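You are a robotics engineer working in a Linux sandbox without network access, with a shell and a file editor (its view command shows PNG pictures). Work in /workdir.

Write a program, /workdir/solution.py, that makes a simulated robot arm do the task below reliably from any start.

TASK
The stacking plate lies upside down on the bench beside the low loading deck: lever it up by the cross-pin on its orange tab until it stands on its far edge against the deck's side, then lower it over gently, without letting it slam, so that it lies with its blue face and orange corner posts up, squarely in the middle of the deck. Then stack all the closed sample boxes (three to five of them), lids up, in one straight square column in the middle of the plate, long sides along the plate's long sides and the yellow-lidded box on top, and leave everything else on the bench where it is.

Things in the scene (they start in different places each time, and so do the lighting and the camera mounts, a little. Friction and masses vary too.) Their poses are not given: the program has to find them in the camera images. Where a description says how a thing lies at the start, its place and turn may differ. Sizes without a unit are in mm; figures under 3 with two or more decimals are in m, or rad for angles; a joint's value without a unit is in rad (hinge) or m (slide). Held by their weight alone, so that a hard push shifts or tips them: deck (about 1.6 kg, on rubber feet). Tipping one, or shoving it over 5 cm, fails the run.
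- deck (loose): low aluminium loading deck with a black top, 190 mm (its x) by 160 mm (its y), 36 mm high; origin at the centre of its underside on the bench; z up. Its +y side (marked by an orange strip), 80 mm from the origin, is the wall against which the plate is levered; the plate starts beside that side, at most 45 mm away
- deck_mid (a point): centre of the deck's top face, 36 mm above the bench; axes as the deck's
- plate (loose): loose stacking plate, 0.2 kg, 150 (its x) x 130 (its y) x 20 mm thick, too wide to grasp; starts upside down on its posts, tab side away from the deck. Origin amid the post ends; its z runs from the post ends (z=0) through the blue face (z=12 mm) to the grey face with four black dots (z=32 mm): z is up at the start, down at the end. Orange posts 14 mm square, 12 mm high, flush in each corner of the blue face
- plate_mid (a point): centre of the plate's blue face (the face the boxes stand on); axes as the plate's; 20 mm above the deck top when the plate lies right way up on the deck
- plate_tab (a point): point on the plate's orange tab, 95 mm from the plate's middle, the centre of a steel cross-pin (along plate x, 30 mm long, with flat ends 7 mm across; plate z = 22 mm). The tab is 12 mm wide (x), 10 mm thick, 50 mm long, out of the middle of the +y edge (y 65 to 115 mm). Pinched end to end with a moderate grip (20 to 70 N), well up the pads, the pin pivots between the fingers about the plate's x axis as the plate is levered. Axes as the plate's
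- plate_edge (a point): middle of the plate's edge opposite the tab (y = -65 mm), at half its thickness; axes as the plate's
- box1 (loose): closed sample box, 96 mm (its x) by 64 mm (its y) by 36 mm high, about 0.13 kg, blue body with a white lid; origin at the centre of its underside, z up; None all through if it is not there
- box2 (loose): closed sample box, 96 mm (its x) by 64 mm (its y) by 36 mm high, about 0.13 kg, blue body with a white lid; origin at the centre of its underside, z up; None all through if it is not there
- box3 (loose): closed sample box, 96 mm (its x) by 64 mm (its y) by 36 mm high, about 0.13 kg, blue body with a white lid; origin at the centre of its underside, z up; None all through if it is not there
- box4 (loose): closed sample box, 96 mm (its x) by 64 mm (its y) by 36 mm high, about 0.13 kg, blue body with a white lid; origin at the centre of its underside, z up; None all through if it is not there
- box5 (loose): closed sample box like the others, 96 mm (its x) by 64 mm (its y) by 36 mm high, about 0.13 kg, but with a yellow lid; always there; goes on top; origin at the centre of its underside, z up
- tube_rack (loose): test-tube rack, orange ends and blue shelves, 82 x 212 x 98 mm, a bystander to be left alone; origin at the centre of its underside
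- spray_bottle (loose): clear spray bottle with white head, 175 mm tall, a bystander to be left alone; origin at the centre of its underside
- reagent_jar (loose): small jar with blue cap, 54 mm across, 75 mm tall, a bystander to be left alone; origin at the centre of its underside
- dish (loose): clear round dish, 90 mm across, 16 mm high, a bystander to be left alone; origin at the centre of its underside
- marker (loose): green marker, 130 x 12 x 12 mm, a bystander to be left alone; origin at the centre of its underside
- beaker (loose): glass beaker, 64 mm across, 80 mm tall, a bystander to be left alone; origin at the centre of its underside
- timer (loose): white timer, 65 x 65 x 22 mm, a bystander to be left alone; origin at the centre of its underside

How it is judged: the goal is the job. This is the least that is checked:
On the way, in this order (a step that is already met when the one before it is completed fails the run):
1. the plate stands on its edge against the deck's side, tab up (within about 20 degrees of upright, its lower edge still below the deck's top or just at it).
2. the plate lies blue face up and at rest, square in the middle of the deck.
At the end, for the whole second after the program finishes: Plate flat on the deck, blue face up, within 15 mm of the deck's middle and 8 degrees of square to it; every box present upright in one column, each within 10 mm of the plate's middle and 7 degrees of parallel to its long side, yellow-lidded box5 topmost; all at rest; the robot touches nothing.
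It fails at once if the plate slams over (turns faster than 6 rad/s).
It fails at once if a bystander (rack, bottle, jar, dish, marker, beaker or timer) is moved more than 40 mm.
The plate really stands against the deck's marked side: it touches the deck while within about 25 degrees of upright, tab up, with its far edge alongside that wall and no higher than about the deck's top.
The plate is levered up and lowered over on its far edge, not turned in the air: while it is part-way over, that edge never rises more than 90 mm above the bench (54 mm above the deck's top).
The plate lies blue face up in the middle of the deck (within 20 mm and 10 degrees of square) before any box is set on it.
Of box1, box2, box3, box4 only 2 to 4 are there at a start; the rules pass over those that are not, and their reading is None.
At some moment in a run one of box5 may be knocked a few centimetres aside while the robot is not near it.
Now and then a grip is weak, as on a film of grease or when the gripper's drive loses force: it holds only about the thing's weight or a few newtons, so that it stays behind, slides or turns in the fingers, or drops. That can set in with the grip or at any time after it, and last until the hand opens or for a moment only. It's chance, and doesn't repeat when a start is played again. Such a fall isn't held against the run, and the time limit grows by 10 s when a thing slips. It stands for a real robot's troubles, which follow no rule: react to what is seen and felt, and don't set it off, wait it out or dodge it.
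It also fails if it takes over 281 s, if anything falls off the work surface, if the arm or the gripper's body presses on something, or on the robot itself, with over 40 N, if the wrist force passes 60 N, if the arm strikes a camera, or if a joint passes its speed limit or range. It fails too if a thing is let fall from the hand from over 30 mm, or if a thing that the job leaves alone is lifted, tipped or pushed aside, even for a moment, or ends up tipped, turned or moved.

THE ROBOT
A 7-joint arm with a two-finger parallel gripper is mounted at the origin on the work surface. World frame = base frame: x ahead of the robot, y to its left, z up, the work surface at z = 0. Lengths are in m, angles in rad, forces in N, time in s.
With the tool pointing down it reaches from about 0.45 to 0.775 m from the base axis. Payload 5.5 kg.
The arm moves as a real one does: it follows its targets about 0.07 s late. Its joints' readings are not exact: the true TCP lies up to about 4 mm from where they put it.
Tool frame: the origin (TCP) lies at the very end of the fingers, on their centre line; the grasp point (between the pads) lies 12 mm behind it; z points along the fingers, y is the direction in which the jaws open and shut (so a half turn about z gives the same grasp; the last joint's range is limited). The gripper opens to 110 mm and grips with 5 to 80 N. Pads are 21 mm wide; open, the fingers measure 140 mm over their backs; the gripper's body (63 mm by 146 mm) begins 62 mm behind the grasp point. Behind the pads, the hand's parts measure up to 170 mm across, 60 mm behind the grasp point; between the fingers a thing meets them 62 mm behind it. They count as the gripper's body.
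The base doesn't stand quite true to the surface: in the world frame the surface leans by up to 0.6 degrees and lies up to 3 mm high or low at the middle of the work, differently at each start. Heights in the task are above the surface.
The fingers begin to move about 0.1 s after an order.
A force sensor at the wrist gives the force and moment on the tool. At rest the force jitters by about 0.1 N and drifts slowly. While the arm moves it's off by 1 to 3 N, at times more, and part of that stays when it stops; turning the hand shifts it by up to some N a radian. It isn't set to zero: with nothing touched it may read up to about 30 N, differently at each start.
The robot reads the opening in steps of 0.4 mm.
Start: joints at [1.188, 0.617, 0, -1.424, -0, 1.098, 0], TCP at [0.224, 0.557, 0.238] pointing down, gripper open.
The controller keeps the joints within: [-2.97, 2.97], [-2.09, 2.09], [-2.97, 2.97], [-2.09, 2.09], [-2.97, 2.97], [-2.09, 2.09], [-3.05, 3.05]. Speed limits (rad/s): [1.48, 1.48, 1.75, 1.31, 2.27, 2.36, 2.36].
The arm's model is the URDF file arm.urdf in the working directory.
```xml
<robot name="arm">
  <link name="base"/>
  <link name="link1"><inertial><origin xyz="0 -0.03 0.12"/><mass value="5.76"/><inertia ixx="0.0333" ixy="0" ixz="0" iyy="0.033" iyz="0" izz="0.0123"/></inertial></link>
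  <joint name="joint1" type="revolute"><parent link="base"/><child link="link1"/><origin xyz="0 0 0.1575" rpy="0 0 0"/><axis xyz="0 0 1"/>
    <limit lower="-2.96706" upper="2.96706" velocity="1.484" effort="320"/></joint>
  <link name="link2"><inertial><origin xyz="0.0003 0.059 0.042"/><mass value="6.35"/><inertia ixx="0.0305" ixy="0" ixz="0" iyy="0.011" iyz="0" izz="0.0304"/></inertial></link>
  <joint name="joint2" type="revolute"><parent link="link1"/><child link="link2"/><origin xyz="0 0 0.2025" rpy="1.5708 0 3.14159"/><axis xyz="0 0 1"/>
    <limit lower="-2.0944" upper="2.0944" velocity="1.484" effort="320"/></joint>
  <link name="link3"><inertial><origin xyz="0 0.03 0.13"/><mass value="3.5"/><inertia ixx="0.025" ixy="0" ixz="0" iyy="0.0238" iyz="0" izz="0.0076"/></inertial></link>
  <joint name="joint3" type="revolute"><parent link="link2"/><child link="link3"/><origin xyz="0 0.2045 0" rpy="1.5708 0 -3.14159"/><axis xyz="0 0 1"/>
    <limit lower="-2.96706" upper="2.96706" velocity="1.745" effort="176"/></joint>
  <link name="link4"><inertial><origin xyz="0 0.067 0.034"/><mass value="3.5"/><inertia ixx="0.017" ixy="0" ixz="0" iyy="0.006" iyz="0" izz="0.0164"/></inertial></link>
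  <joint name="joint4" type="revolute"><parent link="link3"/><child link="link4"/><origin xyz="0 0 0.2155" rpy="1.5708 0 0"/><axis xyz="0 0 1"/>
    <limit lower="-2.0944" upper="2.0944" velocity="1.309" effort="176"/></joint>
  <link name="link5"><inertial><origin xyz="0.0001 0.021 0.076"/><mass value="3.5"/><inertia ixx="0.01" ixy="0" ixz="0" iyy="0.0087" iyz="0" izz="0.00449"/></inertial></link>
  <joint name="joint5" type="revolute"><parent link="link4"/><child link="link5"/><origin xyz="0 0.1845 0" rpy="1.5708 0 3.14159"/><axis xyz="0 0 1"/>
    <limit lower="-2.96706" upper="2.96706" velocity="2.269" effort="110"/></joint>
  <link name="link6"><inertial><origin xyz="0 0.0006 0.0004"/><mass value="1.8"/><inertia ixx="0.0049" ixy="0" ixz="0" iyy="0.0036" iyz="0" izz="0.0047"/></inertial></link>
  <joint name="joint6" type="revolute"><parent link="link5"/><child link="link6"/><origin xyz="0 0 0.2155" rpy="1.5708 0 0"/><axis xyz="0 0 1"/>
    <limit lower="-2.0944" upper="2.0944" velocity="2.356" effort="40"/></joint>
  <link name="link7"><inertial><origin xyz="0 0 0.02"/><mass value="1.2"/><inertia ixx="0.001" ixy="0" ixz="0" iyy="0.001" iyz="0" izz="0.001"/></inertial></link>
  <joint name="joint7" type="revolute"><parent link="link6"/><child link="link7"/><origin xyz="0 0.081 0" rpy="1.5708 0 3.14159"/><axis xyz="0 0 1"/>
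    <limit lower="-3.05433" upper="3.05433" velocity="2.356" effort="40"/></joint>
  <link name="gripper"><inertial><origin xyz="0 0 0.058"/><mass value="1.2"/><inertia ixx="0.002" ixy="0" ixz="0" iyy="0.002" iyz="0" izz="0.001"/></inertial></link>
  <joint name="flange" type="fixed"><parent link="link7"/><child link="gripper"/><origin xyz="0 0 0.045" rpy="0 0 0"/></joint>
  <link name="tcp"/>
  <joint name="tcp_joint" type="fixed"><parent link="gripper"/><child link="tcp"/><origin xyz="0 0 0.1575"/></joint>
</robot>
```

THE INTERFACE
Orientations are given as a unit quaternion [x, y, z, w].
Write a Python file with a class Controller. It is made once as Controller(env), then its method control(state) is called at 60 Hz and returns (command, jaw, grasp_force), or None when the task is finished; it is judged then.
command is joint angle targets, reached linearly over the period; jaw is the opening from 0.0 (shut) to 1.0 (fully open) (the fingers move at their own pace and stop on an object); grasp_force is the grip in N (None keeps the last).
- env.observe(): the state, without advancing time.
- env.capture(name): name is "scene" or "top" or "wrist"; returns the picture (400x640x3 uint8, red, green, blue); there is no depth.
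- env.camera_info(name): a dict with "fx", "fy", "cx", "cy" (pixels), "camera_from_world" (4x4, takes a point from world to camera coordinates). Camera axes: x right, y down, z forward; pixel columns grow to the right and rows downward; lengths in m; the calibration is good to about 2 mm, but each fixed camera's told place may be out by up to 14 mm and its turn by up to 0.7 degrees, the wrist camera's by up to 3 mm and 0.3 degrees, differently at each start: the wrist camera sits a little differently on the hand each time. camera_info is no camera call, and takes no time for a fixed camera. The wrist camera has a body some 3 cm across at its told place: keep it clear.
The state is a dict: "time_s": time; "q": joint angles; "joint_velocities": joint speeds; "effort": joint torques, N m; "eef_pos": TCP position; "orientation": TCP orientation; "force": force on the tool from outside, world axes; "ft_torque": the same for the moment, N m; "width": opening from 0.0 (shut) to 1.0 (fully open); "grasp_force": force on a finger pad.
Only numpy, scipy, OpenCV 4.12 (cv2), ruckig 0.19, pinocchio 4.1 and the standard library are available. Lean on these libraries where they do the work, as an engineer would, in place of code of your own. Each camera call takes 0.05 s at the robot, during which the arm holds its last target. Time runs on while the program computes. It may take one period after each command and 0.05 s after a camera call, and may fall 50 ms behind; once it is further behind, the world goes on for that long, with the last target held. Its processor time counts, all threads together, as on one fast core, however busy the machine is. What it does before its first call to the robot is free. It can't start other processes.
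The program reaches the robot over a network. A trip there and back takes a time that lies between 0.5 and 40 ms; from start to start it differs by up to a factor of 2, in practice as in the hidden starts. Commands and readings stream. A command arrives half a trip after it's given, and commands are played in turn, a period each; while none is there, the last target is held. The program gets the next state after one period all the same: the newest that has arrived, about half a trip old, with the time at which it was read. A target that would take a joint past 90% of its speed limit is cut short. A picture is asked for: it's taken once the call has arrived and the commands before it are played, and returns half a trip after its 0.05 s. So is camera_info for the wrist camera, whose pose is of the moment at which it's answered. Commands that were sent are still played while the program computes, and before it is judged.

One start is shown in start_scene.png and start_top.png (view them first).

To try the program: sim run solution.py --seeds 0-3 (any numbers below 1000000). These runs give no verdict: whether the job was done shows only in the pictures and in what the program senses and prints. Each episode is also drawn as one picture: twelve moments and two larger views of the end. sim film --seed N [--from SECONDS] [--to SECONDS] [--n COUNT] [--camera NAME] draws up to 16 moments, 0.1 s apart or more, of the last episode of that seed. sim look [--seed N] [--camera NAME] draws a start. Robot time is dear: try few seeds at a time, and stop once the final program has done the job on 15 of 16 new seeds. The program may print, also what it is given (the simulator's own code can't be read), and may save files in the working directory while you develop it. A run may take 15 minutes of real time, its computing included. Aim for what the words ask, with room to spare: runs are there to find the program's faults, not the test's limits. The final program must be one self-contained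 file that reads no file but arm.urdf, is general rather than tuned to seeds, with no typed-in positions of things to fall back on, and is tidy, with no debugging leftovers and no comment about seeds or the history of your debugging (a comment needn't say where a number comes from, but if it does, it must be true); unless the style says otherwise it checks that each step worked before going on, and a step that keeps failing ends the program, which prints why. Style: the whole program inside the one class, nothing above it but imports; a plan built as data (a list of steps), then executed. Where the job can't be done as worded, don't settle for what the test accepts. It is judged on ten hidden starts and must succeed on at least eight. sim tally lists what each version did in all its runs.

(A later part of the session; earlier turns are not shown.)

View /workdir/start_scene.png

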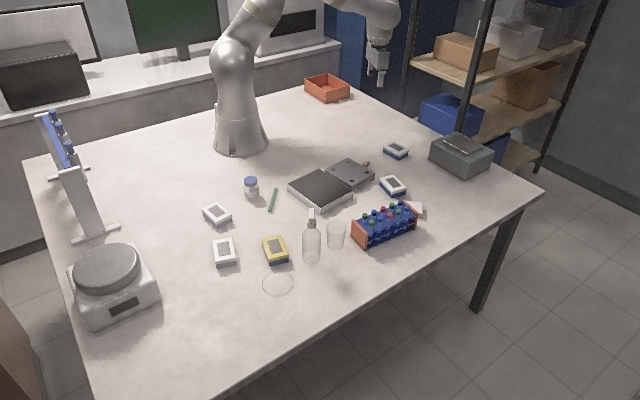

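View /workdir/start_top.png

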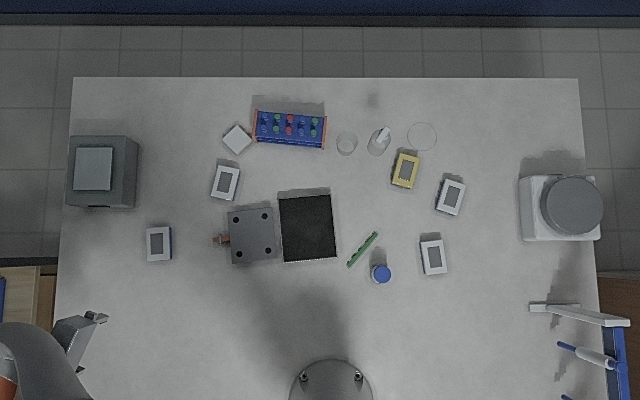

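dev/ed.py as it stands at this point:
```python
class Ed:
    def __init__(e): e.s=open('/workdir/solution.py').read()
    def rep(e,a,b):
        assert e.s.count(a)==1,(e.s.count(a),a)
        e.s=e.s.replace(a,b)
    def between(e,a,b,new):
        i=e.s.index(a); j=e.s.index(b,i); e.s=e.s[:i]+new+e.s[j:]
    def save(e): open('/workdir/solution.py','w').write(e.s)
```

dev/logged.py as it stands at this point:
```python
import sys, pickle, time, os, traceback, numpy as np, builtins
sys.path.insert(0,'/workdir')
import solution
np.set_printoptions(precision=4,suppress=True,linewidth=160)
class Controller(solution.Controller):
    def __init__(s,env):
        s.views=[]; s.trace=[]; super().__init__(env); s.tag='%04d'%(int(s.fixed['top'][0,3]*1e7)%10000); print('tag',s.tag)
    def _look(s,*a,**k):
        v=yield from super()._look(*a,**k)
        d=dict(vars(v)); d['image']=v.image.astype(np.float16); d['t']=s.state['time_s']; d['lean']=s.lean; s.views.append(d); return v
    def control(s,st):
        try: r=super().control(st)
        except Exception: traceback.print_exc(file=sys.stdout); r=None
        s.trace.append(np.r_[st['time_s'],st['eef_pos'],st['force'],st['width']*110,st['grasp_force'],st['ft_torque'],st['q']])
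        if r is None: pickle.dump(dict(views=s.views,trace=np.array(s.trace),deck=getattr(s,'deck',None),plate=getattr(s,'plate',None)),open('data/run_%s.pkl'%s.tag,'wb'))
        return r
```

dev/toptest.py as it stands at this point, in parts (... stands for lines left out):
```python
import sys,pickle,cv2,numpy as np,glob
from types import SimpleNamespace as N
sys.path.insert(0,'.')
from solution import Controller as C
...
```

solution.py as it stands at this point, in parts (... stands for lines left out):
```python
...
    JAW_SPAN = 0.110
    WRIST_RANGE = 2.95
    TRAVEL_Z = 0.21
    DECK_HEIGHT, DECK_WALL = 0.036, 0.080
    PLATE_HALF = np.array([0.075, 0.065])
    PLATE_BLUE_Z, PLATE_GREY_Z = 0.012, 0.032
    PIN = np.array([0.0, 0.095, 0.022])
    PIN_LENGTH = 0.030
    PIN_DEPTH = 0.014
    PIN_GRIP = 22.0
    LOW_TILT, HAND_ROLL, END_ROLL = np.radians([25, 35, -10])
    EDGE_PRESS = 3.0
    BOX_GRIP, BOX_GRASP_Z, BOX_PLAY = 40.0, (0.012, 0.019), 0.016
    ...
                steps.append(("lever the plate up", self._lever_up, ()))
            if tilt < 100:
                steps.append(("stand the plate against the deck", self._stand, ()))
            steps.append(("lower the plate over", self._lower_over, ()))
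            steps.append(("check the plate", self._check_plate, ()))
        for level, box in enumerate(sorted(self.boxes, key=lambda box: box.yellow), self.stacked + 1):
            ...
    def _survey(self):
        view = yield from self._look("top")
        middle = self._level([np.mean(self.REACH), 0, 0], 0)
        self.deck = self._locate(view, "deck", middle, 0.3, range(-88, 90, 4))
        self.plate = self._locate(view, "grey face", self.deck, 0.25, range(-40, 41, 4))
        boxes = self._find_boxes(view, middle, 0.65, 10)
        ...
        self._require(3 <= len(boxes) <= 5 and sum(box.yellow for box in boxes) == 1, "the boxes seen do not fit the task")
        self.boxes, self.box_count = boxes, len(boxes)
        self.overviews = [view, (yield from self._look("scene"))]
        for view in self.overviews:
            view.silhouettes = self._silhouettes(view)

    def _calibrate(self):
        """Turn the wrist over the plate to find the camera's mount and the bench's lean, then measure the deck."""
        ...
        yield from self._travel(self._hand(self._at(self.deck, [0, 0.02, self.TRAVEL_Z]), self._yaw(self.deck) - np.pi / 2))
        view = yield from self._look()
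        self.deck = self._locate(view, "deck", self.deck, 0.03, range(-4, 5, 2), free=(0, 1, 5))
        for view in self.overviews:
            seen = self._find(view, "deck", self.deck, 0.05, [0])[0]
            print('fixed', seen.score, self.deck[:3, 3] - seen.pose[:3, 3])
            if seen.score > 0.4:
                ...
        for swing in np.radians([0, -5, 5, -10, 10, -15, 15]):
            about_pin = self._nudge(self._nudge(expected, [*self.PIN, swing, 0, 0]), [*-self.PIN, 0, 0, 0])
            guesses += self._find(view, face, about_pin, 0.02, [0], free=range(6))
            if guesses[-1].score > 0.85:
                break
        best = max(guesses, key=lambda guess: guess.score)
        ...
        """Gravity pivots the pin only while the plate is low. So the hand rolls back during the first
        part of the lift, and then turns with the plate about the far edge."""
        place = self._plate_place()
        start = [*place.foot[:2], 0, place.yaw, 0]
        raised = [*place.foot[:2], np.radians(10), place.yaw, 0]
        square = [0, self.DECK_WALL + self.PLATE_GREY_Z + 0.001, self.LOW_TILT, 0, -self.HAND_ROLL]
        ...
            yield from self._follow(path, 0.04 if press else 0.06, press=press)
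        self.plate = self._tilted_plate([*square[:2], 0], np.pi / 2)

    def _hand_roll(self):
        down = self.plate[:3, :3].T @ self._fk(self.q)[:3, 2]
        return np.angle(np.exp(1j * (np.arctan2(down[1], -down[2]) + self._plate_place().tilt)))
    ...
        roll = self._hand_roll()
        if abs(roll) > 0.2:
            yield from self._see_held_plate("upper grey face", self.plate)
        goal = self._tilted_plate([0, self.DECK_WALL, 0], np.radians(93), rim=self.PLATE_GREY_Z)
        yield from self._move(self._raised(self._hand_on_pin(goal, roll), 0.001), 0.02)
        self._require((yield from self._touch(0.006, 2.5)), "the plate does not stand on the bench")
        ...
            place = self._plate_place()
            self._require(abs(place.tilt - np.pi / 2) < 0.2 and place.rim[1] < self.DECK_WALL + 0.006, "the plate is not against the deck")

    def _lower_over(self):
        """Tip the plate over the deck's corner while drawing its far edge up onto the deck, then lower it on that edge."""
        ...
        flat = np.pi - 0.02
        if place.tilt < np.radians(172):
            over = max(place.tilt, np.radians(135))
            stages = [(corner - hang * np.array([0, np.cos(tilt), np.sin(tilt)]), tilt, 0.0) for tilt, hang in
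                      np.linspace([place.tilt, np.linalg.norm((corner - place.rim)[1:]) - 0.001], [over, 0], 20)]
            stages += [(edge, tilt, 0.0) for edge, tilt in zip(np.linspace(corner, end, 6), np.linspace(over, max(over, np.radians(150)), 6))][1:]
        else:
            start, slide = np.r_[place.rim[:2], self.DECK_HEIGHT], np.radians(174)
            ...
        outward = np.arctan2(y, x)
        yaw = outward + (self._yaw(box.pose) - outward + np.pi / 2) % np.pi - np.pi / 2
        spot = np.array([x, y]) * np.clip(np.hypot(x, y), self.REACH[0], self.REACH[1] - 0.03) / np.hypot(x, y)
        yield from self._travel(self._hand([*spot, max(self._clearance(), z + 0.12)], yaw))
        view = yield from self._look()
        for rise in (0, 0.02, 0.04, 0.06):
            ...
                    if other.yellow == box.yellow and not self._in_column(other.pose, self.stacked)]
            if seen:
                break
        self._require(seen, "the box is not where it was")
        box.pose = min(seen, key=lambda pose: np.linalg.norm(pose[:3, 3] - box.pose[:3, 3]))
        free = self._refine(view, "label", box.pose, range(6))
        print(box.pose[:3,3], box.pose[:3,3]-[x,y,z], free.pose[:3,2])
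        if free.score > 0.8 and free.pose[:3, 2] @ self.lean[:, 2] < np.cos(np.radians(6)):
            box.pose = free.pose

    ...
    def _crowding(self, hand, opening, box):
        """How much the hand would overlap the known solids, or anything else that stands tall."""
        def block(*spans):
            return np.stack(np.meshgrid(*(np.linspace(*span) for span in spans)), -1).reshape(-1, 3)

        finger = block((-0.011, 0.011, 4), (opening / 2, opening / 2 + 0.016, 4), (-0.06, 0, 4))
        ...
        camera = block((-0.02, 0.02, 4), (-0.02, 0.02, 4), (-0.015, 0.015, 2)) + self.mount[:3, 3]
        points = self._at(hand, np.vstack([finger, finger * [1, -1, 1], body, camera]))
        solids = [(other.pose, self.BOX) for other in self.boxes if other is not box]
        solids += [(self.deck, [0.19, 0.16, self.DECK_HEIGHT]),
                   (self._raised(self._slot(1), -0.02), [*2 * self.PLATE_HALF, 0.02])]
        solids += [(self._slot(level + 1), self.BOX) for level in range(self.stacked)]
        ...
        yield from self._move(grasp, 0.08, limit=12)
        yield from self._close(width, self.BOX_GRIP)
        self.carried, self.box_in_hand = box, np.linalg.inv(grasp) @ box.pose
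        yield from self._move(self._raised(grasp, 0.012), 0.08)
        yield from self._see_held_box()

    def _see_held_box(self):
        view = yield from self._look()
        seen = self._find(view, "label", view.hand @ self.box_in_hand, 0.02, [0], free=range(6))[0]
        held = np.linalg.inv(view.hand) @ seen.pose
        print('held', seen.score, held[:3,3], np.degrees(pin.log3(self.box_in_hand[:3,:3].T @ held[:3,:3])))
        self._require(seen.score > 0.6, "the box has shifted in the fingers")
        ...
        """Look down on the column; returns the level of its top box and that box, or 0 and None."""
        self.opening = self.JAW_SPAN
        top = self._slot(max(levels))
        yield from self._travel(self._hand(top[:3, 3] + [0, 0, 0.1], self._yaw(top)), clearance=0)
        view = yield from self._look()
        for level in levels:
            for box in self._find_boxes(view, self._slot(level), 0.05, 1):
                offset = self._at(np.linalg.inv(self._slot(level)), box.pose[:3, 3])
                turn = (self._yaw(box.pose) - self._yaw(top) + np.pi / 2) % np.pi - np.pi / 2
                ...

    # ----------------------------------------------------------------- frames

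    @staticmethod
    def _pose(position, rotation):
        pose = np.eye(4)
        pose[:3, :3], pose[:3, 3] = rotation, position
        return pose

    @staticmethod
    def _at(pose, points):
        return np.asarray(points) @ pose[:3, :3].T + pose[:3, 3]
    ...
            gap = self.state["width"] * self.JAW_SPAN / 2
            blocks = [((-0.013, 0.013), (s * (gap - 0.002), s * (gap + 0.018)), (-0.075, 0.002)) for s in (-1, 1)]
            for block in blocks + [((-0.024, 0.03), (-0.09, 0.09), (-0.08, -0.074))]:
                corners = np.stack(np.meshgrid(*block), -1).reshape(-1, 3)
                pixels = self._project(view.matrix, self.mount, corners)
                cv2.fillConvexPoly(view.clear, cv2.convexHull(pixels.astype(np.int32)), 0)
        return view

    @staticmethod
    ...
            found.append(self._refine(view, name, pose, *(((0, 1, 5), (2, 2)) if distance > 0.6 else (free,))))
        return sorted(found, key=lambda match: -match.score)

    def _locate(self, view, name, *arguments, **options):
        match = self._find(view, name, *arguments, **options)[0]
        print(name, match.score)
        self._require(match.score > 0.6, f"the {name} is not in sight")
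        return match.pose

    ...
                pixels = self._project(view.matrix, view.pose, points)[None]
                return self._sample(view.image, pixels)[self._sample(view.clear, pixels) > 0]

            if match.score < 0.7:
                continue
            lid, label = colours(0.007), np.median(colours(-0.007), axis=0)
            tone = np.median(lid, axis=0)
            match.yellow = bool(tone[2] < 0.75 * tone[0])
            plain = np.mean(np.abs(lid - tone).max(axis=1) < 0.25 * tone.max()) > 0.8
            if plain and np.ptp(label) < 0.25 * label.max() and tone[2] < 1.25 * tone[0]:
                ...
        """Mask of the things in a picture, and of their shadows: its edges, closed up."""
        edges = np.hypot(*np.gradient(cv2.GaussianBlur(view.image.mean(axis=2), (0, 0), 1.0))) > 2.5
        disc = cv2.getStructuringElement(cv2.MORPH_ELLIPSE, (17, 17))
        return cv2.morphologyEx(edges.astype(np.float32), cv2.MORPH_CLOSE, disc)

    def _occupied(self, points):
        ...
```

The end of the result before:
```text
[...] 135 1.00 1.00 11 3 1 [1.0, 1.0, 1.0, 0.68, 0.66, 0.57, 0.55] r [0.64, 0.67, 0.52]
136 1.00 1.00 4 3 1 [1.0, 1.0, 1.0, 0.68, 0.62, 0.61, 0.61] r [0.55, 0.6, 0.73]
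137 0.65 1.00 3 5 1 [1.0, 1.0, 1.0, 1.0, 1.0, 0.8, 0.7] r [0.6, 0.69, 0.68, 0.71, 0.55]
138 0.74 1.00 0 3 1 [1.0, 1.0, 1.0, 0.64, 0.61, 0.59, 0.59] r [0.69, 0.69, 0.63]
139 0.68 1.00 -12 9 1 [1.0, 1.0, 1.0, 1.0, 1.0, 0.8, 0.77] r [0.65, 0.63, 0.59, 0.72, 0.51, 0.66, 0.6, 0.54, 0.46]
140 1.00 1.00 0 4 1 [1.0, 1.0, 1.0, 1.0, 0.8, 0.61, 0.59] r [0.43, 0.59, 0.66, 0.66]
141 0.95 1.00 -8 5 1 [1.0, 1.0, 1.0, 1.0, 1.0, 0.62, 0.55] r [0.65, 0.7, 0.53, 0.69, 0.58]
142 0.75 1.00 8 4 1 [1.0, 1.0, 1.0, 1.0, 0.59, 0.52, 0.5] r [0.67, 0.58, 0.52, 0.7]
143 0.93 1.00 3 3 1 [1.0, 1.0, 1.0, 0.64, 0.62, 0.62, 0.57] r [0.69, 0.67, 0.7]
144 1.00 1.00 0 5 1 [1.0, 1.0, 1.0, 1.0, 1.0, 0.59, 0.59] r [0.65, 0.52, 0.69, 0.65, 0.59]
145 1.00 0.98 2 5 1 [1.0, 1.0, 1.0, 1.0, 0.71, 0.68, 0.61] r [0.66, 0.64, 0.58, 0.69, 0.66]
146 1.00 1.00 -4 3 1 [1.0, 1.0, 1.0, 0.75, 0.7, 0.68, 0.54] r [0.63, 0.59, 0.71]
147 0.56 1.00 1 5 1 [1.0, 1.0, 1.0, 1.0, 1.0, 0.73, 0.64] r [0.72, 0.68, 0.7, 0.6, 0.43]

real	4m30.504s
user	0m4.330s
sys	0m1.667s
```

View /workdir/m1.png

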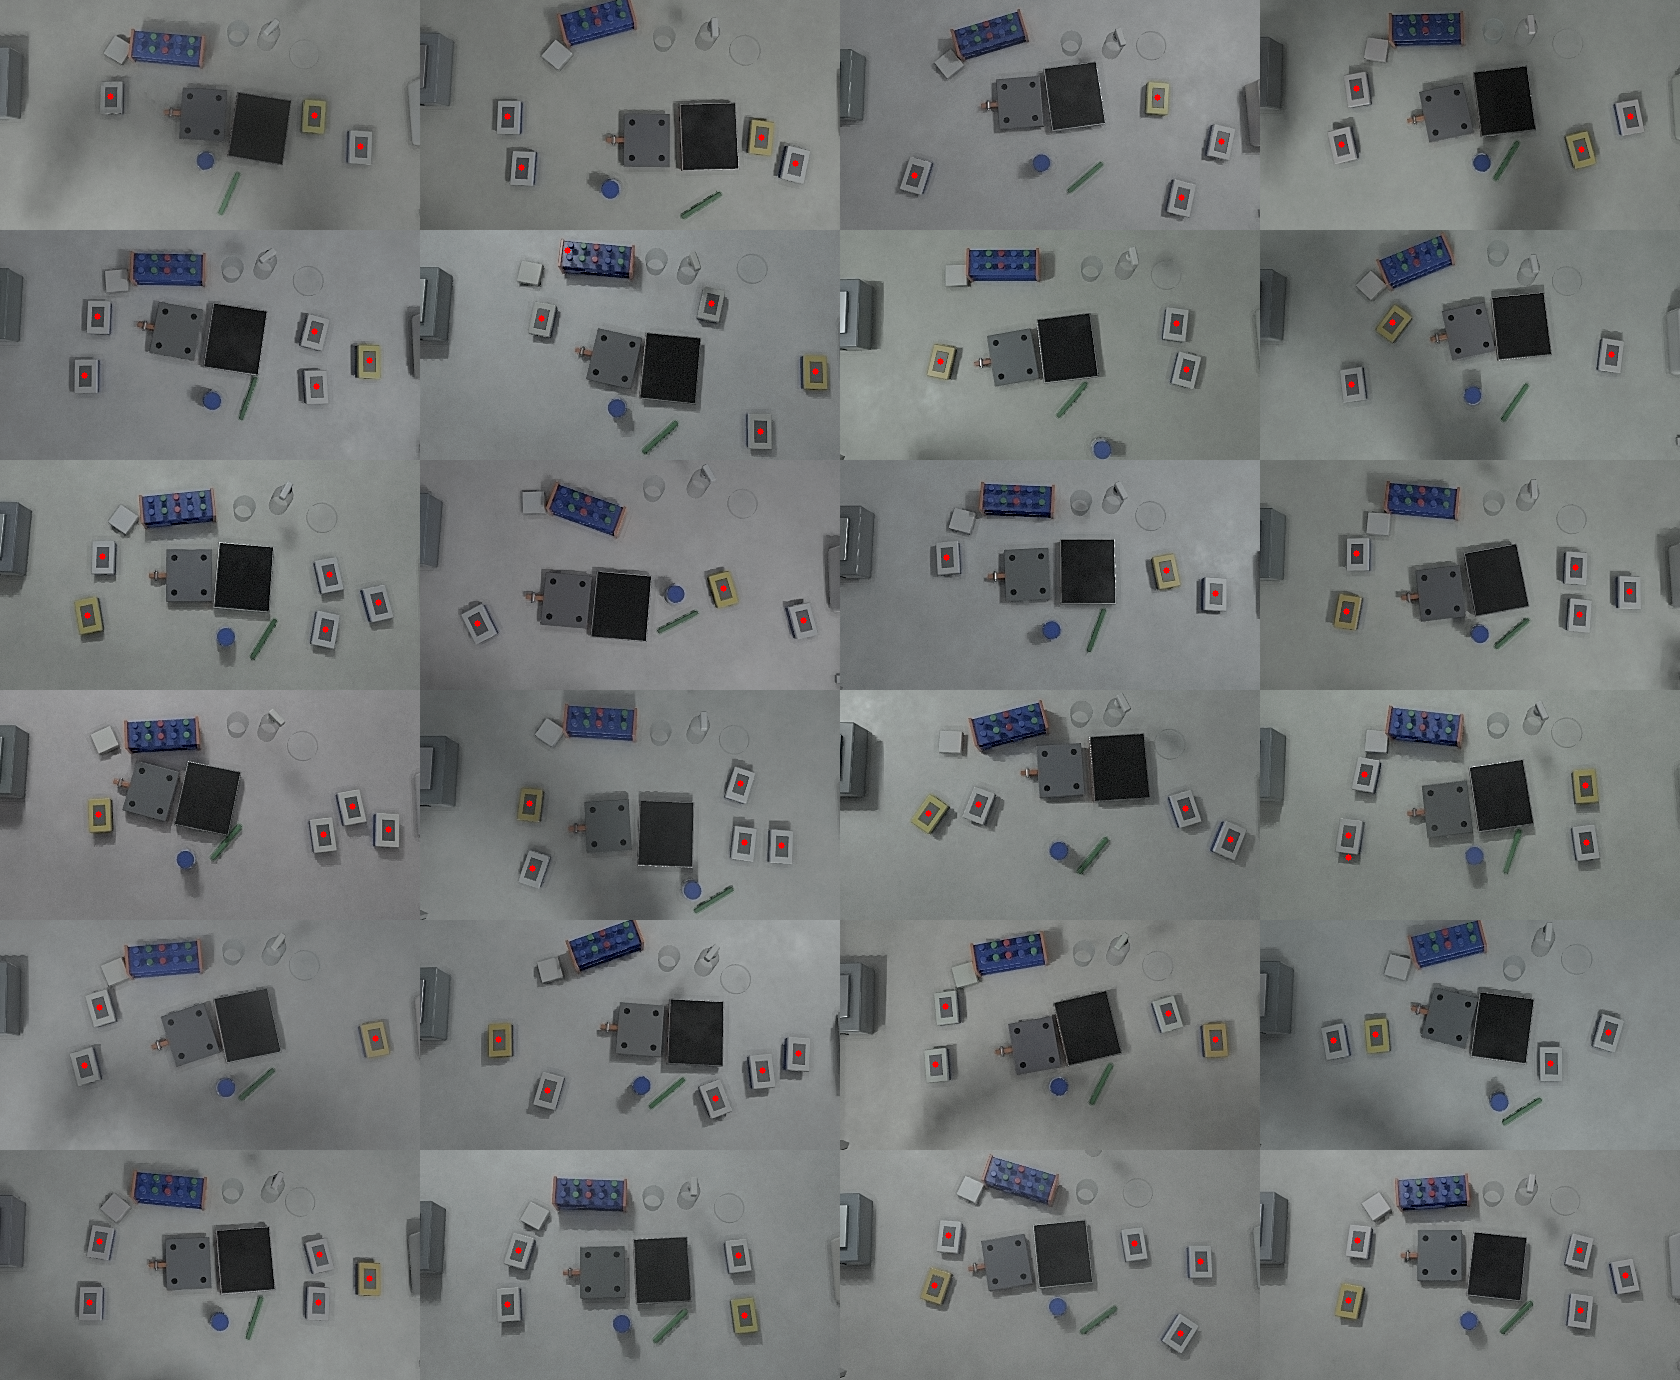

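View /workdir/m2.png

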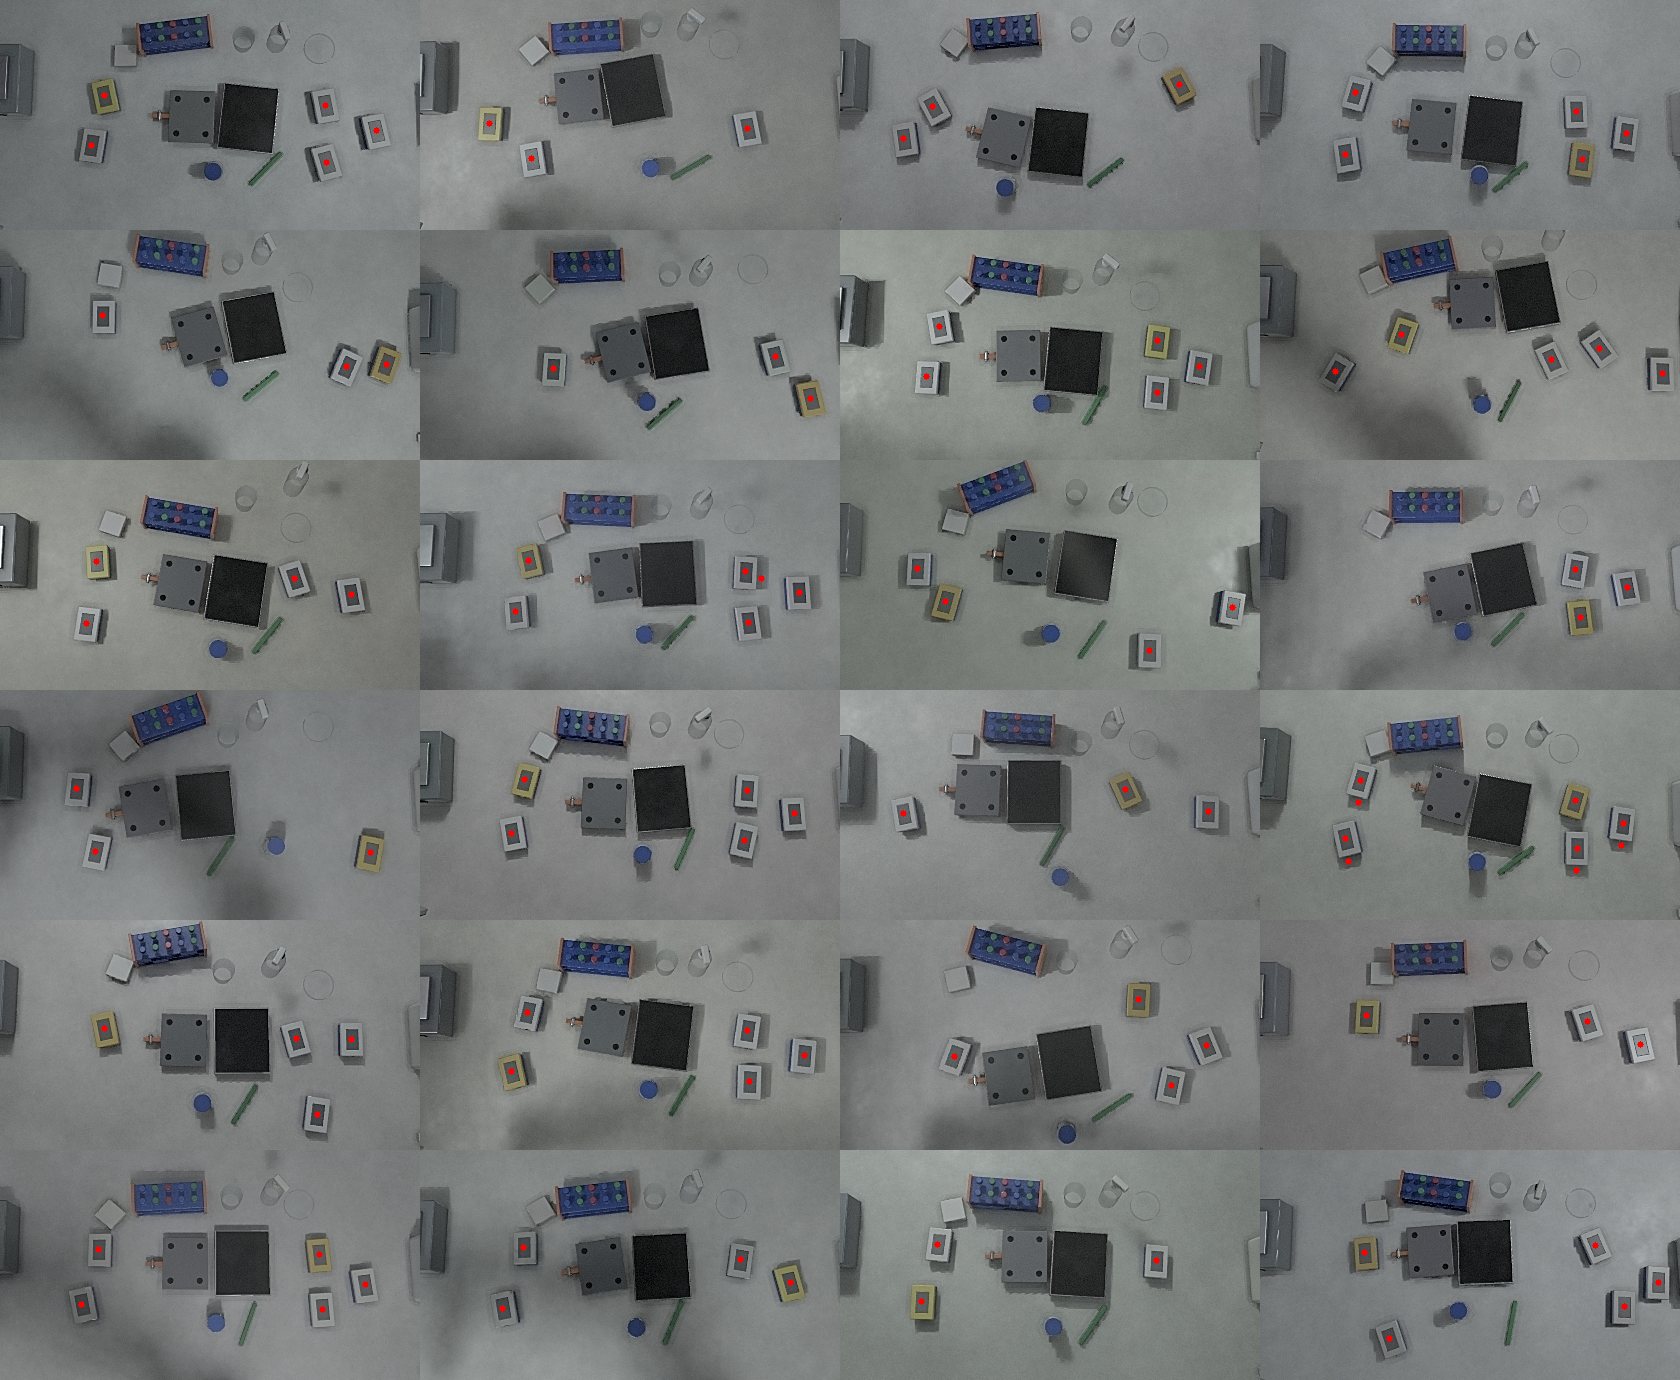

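```bash
cd /workdir; cat > dev/edit4.py <<'EOF'
from ed import Ed
e=Ed()
e.rep('self._locate(view, "deck", middle, 0.3, range(-88, 90, 4))','self._locate(view, "deck", middle, 0.3, range(-88, 90, 4), least=0.4)')
e.rep("def _locate(self, view, name, *arguments, **options):","def _locate(self, view, name, *arguments, least=0.6, **options):")
e.rep("match.score > 0.6, f","match.score > least, f")
e.rep('''        for view in self.overviews:
            view.silhouettes = self._silhouettes(view)
''','''        known = [(self.deck, self.DECK), (self.plate, [*2 * self.PLATE_HALF, self.PLATE_GREY_Z])]
        view.silhouettes = self._silhouettes(view, known + [(box.pose, self.BOX) for box in boxes])
        self.overviews[1].silhouettes = self._silhouettes(self.overviews[1], [])
''')
e.rep("    DECK_HEIGHT, DECK_WALL = 0.036, 0.080\n","    DECK = np.array([0.190, 0.160, 0.036])\n    DECK_HEIGHT, DECK_WALL = DECK[2], DECK[1] / 2\n")
e.rep("(self.deck, [0.19, 0.16, self.DECK_HEIGHT]),","(self.deck, self.DECK), (self._nudge(self.plate, [0, 0.09, 0.015, 0, 0, 0]), [self.PIN_LENGTH, 0.05, 0.014]),")
e.between("    @staticmethod\n    def _silhouettes","        disc =",'''    def _silhouettes(self, view, known):
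        """Mask of the things in a picture and their shadows, leaving out known (pose, size) blocks."""
        edges = (np.hypot(*np.gradient(cv2.GaussianBlur(view.image.mean(axis=2), (0, 0), 1.0))) > 2.5).astype(np.float32)
        for pose, (x, y, z) in known:
            x, y = x / 2 + 0.02, y / 2 + 0.02
            self._blank(edges, view.matrix, np.linalg.inv(pose) @ view.pose, (-x, x), (-y, y), (0, z))
''')
e.rep("edges.astype(np.float32), cv2.MORPH","edges, cv2.MORPH")
e.between("                corners = np.stack(np.meshgrid(*block)","        return view",'''                self._blank(view.clear, view.matrix, self.mount, *block)
''')
e.rep('''    @staticmethod
    def _project(''','''    def _blank(self, mask, matrix, camera, *spans):
        """Clear the part of a mask in which a block appears."""
        pixels = self._project(matrix, camera, self._grid(*spans))
        cv2.fillConvexPoly(mask, cv2.convexHull(np.rint(pixels).astype(np.int32)), 0)

    @staticmethod
    def _grid(*ticks):
        return np.stack(np.meshgrid(*ticks), -1).reshape(-1, 3)

    @staticmethod
    def _project(''')
e.rep("return np.stack(np.meshgrid(*(np.linspace(*span) for span in spans)), -1).reshape(-1, 3)","return self._grid(*(np.linspace(*span) for span in spans))")
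e.rep('''            if match.score < 0.7:
''','''            if match.score < 0.85 or any(np.linalg.norm((match.pose - box.pose)[:2, 3]) < 0.058 for box in boxes):
''')
e.rep("tone[2] < 0.75 * tone[0]","tone[2] < 0.85 * tone[:2].mean()")
e.rep("guesses[-1].score > 0.85","guesses[-1].score > 0.7")
# lever
e.between("        start = [*place.foot[:2], 0, place.yaw, 0]","    def _hand_roll(",'''        x, yaw = place.foot[0], place.yaw
        y = self.DECK_WALL + self.PLATE_GREY_Z + 0.001

        def path(first, last):
            return [self._hand_on_pin(self._tilted_plate([x, y, 0], tilt, yaw), roll)
                    for y, tilt, yaw, roll in np.linspace(first, last, 15)[1:]]

        lifted, low = [place.foot[1], np.radians(10), yaw, 0], [y, self.LOW_TILT, yaw, -self.HAND_ROLL]
        yield from self._follow(path([place.foot[1], 0, yaw, 0], lifted), 0.05)
        yield from self._follow(path(lifted, low), 0.05, spin=0.4)
        yield from self._see_held_plate("grey face", self._tilted_plate([x, y, 0], self.LOW_TILT, yaw))
        place = self._plate_place()
        self._require(place.foot[2] < 0.012, "the far edge has left the bench")
        low, steep, upright = ([y, tilt, yaw, tilt - place.tilt - self.HAND_ROLL]
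                               for tilt, yaw in ((place.tilt, yaw), (np.radians(62), 0), (np.pi / 2, 0)))
        yield from self._follow(path(low, steep), 0.06)
        yield from self._follow(path(steep, upright), 0.04, press=self.EDGE_PRESS)
        self.plate = self._tilted_plate([x, y, 0], np.pi / 2)

''')
e.rep("goal = self._tilted_plate([0, self.DECK_WALL, 0]","goal = self._tilted_plate([self._plate_place().rim[0], self.DECK_WALL, 0]")
e.rep('''            stages = [(corner - hang * np.array([0, np.cos(tilt), np.sin(tilt)]), tilt, 0.0) for tilt, hang in
                      np.linspace([place.tilt, np.linalg.norm((corner - place.rim)[1:]) - 0.001], [over, 0], 20)]
''','''            overhang = np.linalg.norm((corner - place.rim)[1:]) - 0.001
            stages = [(corner + [(1 - s * s) * place.rim[0], 0, 0] - (1 - s) * overhang * np.array([0, np.cos(tilt), np.sin(tilt)]), tilt, 0.0)
                      for s, tilt in np.linspace([0, place.tilt], [1, over], 20)]
''')
e.rep("np.radians([25, 35, -10])","np.radians([25, 35, -5])")
# boxes
e.between("        yield from self._travel(self._hand([*spot, max(","        self._require(seen, \"the box is not where it was\")",'''        for side, rise in product((0, 0.07), (0, 0.02, 0.04, 0.06)):
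            if not rise:
                yield from self._travel(self._nudge(self._hand([*spot, max(self._clearance(), z + 0.12)], yaw), [0, side, 0, 0, 0, 0]))
                view = yield from self._look()
            seen = [other.pose for other in self._find_boxes(view, self._raised(box.pose, rise), 0.1, 3)
                    if other.yellow == box.yellow and not self._in_column(other.pose, self.stacked)]
            if seen:
                break
''')
e.rep("from types import","from itertools import product\nfrom types import")
e.rep("np.cos(np.radians(6))","np.cos(np.radians(7))")
e.rep('''        yield from self._move(self._raised(grasp, 0.012), 0.08)
        yield from self._see_held_box()
''','''        shift = self._way_out(box)
        if shift.any():
            grasp[:3, 3] += shift
            yield from self._move(self._raised(grasp, 0.002), 0.03, limit=12)
        yield from self._move(self._raised(grasp, 0.012), 0.08)
        yield from self._see_held_box()

    def _way_out(self, box):
        """How far a box has to be slid before it can be lifted past the plate's tab."""
        outline = self._grid(*(np.linspace(-half, half, 25) for half in self.BOX[:2] / 2), [self.BOX[2]])
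        x, y, z = self._at(np.linalg.inv(self.plate) @ box.pose, outline).T
        under = (np.abs(x) < 0.02) & (y > self.PLATE_HALF[1]) & (z > self.PIN[2])
        return self.plate[:3, 1] * np.max(self.TAB_END + 0.005 - y[under], initial=0)
''')
e.rep("    PIN_LENGTH = 0.030\n","    PIN_LENGTH, TAB_END = 0.030, 0.115\n")
e.rep('''        seen = self._find(view, "label", view.hand @ self.box_in_hand, 0.02, [0], free=range(6))[0]
''','''        pivot = 3 + np.argmax(np.abs(self.box_in_hand[1, :3]))
        seen = self._find(view, "label", view.hand @ self.box_in_hand, 0.02, [0], free=(0, 1, 2, pivot))[0]
''')
e.between("        yield from self._travel(self._hand(top[:3, 3] + [0, 0, 0.1]","            for box in self._find_boxes(view, self._slot(level)",'''        for side, level in product((0, 0.05), levels):
            if level == levels[0]:
                hand = self._hand(self._at(top, [0, side, 0.1 + 2 * side]), self._yaw(top))
                yield from self._travel(hand, clearance=0)
                view = yield from self._look()
''')
e.save()
EOF
(cd dev; python edit4.py); python dev/toptest.py | awk '{print $1,$5,$6}' | tr '\n' ';'
cat > dev/fault.py <<'EOF'
import sys, json, numpy as np
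sys.path.insert(0,'/workdir/dev'); sys.path.insert(0,'/workdir')
import logged
class Controller(logged.Controller):
    """Opens the jaws a little at chosen moments: [method name, n-th call, delay, duration]."""
    def __init__(s,env):
        super().__init__(env); s.until=-1; s.at=None; s.calls={}
        F=json.load(open('dev/faults.json')); s.faults=F.get(s.tag,F['*'])
        for name in {f[0] for f in s.faults}:
            def wrap(name,orig):
                def g(*a):
                    n=s.calls[name]=s.calls.get(name,0)+1
                    for f in s.faults:
                        if f[0]==name and f[1]==n: s.at=(s.state['time_s']+f[2],f[3])
                    return (yield from orig(*a))
                return g
            setattr(s,name,wrap(name,getattr(s,name)))
    def control(s,st):
        r=super().control(st)
        if r is None: return r
        if s.at and st['time_s']>s.at[0]:
            s.until=st['time_s']+s.at[1]; s.at=None; s.w=st['width']+0.03; print('FAULT',st['time_s'],st['eef_pos'])
        if st['time_s']<s.until and s.held is not None: return r[0],s.w,r[2]
        return r
EOF
cat > dev/faults.json <<'EOF'
{"*":[],
"9871":[["_lever_up",1,0.8,0.3],["_stand",1,1.0,0.3],["_lower_over",1,2.2,0.3],["_place",1,0.6,0.3],["_place",3,2.0,0.3]],
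"3492":[["_lever_up",1,6.6,0.3],["_lower_over",1,0.9,0.3],["_place",2,2.3,0.3]]}
EOF
cat > dev/run.sh <<'EOF'
#!/bin/bash
cd /workdir; sim run $1 --seeds $2 | grep -v '^    \(deck\|grey face\|blue face\) [01]' | sed 's/np.float64//g; s/array//g' | sed -E 's/([0-9]\.[0-9]{4})[0-9]+/\1/g'
EOF
chmod +x dev/run.sh; dev/run.sh dev/fault.py 0-1
```

```text
100 3 1;101 4 1;102 4 1;103 4 1;104 5 1;105 4 1;106 3 1;107 3 1;108 5 1;109 3 1;110 3 1;111 5 1;112 4 1;113 5 1;114 4 1;115 4 1;116 3 1;117 5 1;118 4 1;119 4 1;120 5 1;121 4 1;122 5 1;123 5 1;124 5 1;125 3 1;126 3 1;127 5 1;128 3 1;129 3 1;130 5 1;131 5 1;132 4 1;133 5 1;134 4 1;135 3 1;136 3 1;137 5 1;138 3 1;139 5 1;140 4 1;141 5 1;142 4 1;143 3 1;144 5 1;145 4 1;146 3 1;147 5 1;seed 0: stopped at 134.82 s: the program stopped with an error, or used up its computing time (134.82 s, 2.67 s of it while the program computed)
  peaks (forces smoothed over 0.04 s; joint_speed as a share of its limit): {'wrist_N': 11.0, 'joint_speed': 0.65}
  printed:
    Traceback (most recent call last):
      File "/workdir/dev/fault.py", line 19, in control
        r=super().control(st)
      File "/workdir/dev/logged.py", line 15, in control
        if r is None: pickle.dump(dict(views=s.views,trace=np.(s.trace),deck=getattr(s,'deck',None),plate=getattr(s,'plate',None)),open('data/run_%s.pkl'%s.tag,'wb'))
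                      ~~~~~~~~~~~^^^^^^^^^^^^^^^^^^^^^^^^^^^^^^^^^^^^^^^^^^^^^^^^^^^^^^^^^^^^^^^^^^^^^^^^^^^^^^^^^^^^^^^^^^^^^^^^^^^^^^^^^^^^^^^^^^^^^^^^^^^^^^^^^^^^^^^^^^
    OSError: [Errno 27] File too large
    tag 9871
    0.0 survey the bench
    [0.6229 0.2949 0.    ] -0.0988 1.0 False
    [0.4495 0.4493 0.    ] 0.5830 1.0 True
    [ 0.4354 -0.3536  0.    ] -0.0780 1.0 False
    0.9 calibrate the wrist camera
    fixed 1.0 [ 0.0015  0.0009 -0.    ]
    fixed 0.7083 [ 0.0209 -0.0165 -0.0001]
    [-0.0012  0.0003  0.001  -0.0003] [ 0.0035 -0.0016  1.    ] [-0.0105 -0.005   0.0026] {'tilt': (0.0), 'yaw': (0.0548), 'foot': ([ 0.0149,  0.1106, -0.    ]), 'rim': ([0.0149, 0.1106, 0.032 ]), 'middle': ([0.0113, 0.1755, 0.012 ])}
    8.3 grip the pin
    bench -0.0006
    14.6 lever the plate up
    FAULT 15.4333 [0.5525 0.1176 0.0339]
    15.9 s: could not lever the plate up: it slipped out of the fingers
    15.9 let go
    18.3 find the plate
    [(0.9777), 0.0]
    {'tilt': (0.0), 'yaw': (0.0602), 'foot': ([ 0.014 ,  0.1072, -0.    ]), 'rim': ([0.014 , 0.1072, 0.032 ]), 'middle': ([0.0101, 0.1721, 0.012 ])}
    20.6 grip the pin
    24.9 lever the plate up
    1.0 1 [-0.0001 -0.0008 -0.0139] {'tilt': (0.4307), 'yaw': (0.0797), 'foot': ([0.0159, 0.1126, 0.0006]), 'rim': ([0.0169, 0.0993, 0.0297]), 'middle': ([0.0116, 0.1665, 0.0387])}
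    32.6 stand the plate against the deck
    0.9111 1 [-0.     -0.0008 -0.0136] {'tilt': (1.5739), 'yaw': (0.0060), 'foot': ([ 0.0153,  0.1137, -0.0012]), 'rim': ([ 0.0155,  0.0817, -0.0013]), 'middle': ([0.0148, 0.1015, 0.0637])}
    FAULT 33.6 [ 0.5296 -0.0578  0.1513]
    0.8666 1 [ 0.0004 -0.0008 -0.0103] {'tilt': (1.6308), 'yaw': (-0.0037), 'foot': ([0.0164, 0.1153, 0.0002]), 'rim': ([ 0.0163,  0.0833, -0.0017]), 'middle': ([0.016 , 0.0994, 0.0643])}
    34.6 lower the plate over
    FAULT 36.8 [ 0.4959 -0.1608  0.15  ]
    37.3 s: could not lower the plate over: it slipped out of the fingers
    37.3 let go
    39.0 find the plate
    [(0.1111), (0.97)]
    {'tilt': (3.1415), 'yaw': (0.0018), 'foot': ([0.0038, 0.1043, 0.068 ]), 'rim': ([0.0038, 0.1043, 0.036 ]), 'middle': ([0.0039, 0.0393, 0.056 ])}
    41.1 grip the pin
    45.3 lower the plate over
    48.5 check the plate
    {'tilt': (3.1415), 'yaw': (0.0123), 'foot': ([-0.0011,  0.065 ,  0.068 ]), 'rim': ([-0.0011,  0.065 ,  0.036 ]), 'middle': ([-0.0003,  0.    ,  0.056 ])}
    51.1 pick box 1
    [0.6114 0.288  0.0039] [-0.001  -0.0018  0.0013] [ 0.0062 -0.0109  0.9999]
    costs [(-0.43), (3.75), (0.43), (4.25)]
    held 1.0 [-0.     -0.0009  0.0123] [-0.     -0.1048 -0.    ]
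    56.6 place box 1
    FAULT 57.2667 [0.6114 0.288  0.107 ]
    57.8 s: could not place box 1: it slipped out of the fingers
    57.8 let go
    58.8 find the boxes
    65.7 pick box 1
    [0.6143 0.337  0.0039] [-0.0028 -0.0033  0.0015] [0.0071 0.003  1.    ]
    costs [(-0.4), (3.7), (0.4), (4.3)]
    held 1.0 [ 0.0002 -0.0009  0.012 ] [-0.     -0.1193 -0.    ]
    72.2 place box 1
    held 1.0 [ 0.0005 -0.0008  0.012 ] [-0.     0.359 -0.   ]
    placed True [0.     0.     0.0002]
    78.8 check box 1
    column 1 [-0.      0.      0.0002] 0.1479 1.0
    79.8 pick box 2
    [ 0.4267 -0.3562 -0.0026] [ 0.0004  0.0016 -0.0045] [0.0349 0.0073 0.9994]
    costs [(-0.41), (4.29), (0.41), (3.71)]
    held 1.0 [-0.0018 -0.0007  0.0106] [-0.     -1.1021  0.    ]
    85.1 place box 2
    FAULT 87.075 [ 0.4848 -0.2086  0.21  ]
    87.6 s: could not place box 2: it slipped out of the fingers
    87.6 let go
    88.3 find the boxes
    column 1 [-0.001   0.0052  0.0002] -8.2940 1.0
    92.5 pick box 1
    [ 0.4968 -0.1361  0.0581] [0.     0.     0.0001] [0.0182 0.0027 0.9998]
    costs [(-0.5), (3.97), (0.5), (4.03)]
    held 1.0 [-0.0005 -0.0008  0.0124] [ 0.     -0.4491 -0.    ]
    99.3 place box 1
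    held 1.0 [ 0.0001 -0.0008  0.0121] [ 0.     0.964 -0.   ]
    placed True [ 0.     -0.      0.0003]
    104.1 check box 1
    column 1 [-0.0001  0.      0.0001] 0.1445 1.0
    105.2 pick box 2
    [ 0.5061  0.0083 -0.0002] [-0.0017 -0.0009 -0.0024] [0.0296 0.0071 0.9995]
    costs [(1.84), (7.07), (2.41), (6.25)]
    held 1.0 [-0.0013 -0.0006  0.0109] [-0.     -0.3992  0.    ]
    110.7 place box 2
    held 1.0 [-0.001  -0.0006  0.0107] [-0.      0.3973  0.    ]
    placed True [-0.      0.     -0.0012]
    117.2 check box 2
    column 2 [-0.0003 -0.0001 -0.0016] 0.0758 1.0
    118.2 pick box 3
    [0.455  0.3913 0.0042] [-0.0018 -0.0045  0.0012] [0.0062 0.0113 0.9999]
    costs [(-0.5), (3.94), (0.5), (4.06)]
    held 1.0 [-0.0006 -0.0008  0.0123] [-0.     -0.4581  0.    ]
    124.2 place box 3
    held 1.0 [-0.0012 -0.0008  0.0124] [ 0.     -0.6873 -0.    ]
    placed True [0.     0.     0.0001]
    130.7 check box 3
    column 3 [-0.0005 -0.      0.    ] 0.0805 1.0
    131.8 check the finished job
    final [([-0.0003, -0.0006,  0.    ])]
    Done: 3 boxes stacked on the plate.
seed 1: ran (99.78 s, 4.91 s of it while the program computed)
  peaks (forces smoothed over 0.04 s; joint_speed as a share of its limit): {'wrist_N': 12.77, 'joint_speed': 0.65}
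  printed:
    tag 3492
    0.0 survey the bench
    [ 0.3312 -0.3733  0.    ] -0.2406 1.0 False
    [0.4182 0.4827 0.    ] 0.3881 1.0 False
    [ 0.4716 -0.1611  0.    ] 0.0389 1.0 True
    1.4 calibrate the wrist camera
    fixed 1.0 [-0.0011  0.0004  0.    ]
    fixed 0.7916 [-0.0098  0.0009  0.0001]
    [-0.0008 -0.0023  0.0003 -0.0002] [0.0081 0.0058 1.    ] [ 0.0099 -0.0212  0.0006] {'tilt': (0.0), 'yaw': (-0.0217), 'foot': ([-0.0052,  0.0995, -0.    ]), 'rim': ([-0.0052,  0.0995,  0.032 ]), 'middle': ([-0.0037,  0.1645,  0.012 ])}
    8.1 grip the pin
    bench -0.0001
    14.5 lever the plate up
    0.9111 1 [ 0.0005 -0.0004 -0.014 ] {'tilt': (0.4288), 'yaw': (-0.0151), 'foot': ([-0.0049,  0.1128,  0.0007]), 'rim': ([-0.005 ,  0.0995,  0.0298]), 'middle': ([-0.004 ,  0.1669,  0.0386])}
    FAULT 21.075 [0.4245 0.1966 0.1469]
    21.6 s: could not lever the plate up: it slipped out of the fingers
    21.6 let go
    23.2 find the plate
    [(0.1666), (0.2298)]
    [(0.1666), (0.2298), (1.0), (1.0), (1.0), (1.0), (1.0), (0.99), (0.99), (1.0), (0.99), (0.51), (0.51), 0.0, 0.0, 0.0]
    {'tilt': (1.7842), 'yaw': (0.0003), 'foot': ([-0.0038,  0.1182,  0.0077]), 'rim': ([-0.0038,  0.087 ,  0.0009]), 'middle': ([-0.0035,  0.0927,  0.0687])}
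    27.6 grip the pin
    32.6 lower the plate over
    FAULT 33.5667 [0.4455 0.0942 0.153 ]
    34.1 s: could not lower the plate over: it slipped out of the fingers
    34.1 let go
    35.7 find the plate
    [(0.1333), (0.1)]
    [(0.1333), (0.1), (0.48), (0.57), (0.52), (0.52), (0.5), (0.46), (0.53), (0.52), (1.0), (1.0), (1.0), (1.0), (0.98), 0.0]
    {'tilt': (2.6874), 'yaw': (0.0107), 'foot': ([-0.0028,  0.1656,  0.0286]), 'rim': ([-0.003 ,  0.1516, -0.0001]), 'middle': ([-0.0019,  0.102 ,  0.0464])}
    40.0 grip the pin
    45.4 lower the plate over
    50.1 check the plate
    {'tilt': (3.1415), 'yaw': (0.0223), 'foot': ([-0.0023,  0.0648,  0.068 ]), 'rim': ([-0.0023,  0.0648,  0.036 ]), 'middle': ([-0.0009, -0.0002,  0.056 ])}
    52.6 pick box 1
    [ 0.3363 -0.3951  0.0001] [-0.0048 -0.0006 -0.0005] [ 0.0275 -0.0023  0.9996]
    costs [(-0.41), (6.15), (0.41), (5.57)]
    held 1.0 [-0.0006 -0.0001  0.0115] [-0.      0.2452  0.    ]
    58.2 place box 1
    held 1.0 [-0.0007 -0.0001  0.0115] [ 0.     -0.1895 -0.    ]
    placed True [-0.0001 -0.     -0.001 ]
    65.0 check box 1
    column 1 [-0.0003 -0.0004 -0.0011] 0.2972 1.0
    65.9 pick box 2
    [ 0.4294  0.4614 -0.0006] [ 0.0013 -0.0001 -0.0012] [0.0291 0.0285 0.9992]
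    costs [(-0.46), (3.79), (0.46), (4.21)]
    held 1.0 [ 0.0005 -0.0001  0.0123] [ 0.      0.4499 -0.    ]
    71.7 place box 2
    FAULT 74.0083 [0.4818 0.2149 0.21  ]
    74.5 s: could not place box 2: it slipped out of the fingers
    74.5 let go
    75.3 find the boxes
    column 1 [-0.0003 -0.0014 -0.0013] 1.6271 1.0
    79.0 s: could not find the boxes: not every box lies lid up in sight
    79.0 let go
    79.9 find the boxes
    column 1 [-0.0003 -0.0014 -0.0013] 1.6445 1.0
    85.2 s: could not find the boxes: not every box lies lid up in sight
    85.2 let go
    86.1 find the boxes
    column 1 [-0.0003 -0.0014 -0.0013] 1.6316 1.0
    91.5 s: could not find the boxes: not every box lies lid up in sight
    91.5 let go
    92.3 find the boxes
    column 1 [-0.0003 -0.0014 -0.0013] 1.6338 1.0
    97.6 s: could not find the boxes: not every box lies lid up in sight
    Giving up: 'find the boxes' failed 4 times.
seed 0 drawn, picture: /workdir/pics/film_10_0.png
seed 1 drawn, picture: /workdir/pics/film_10_1.png
2 run
```

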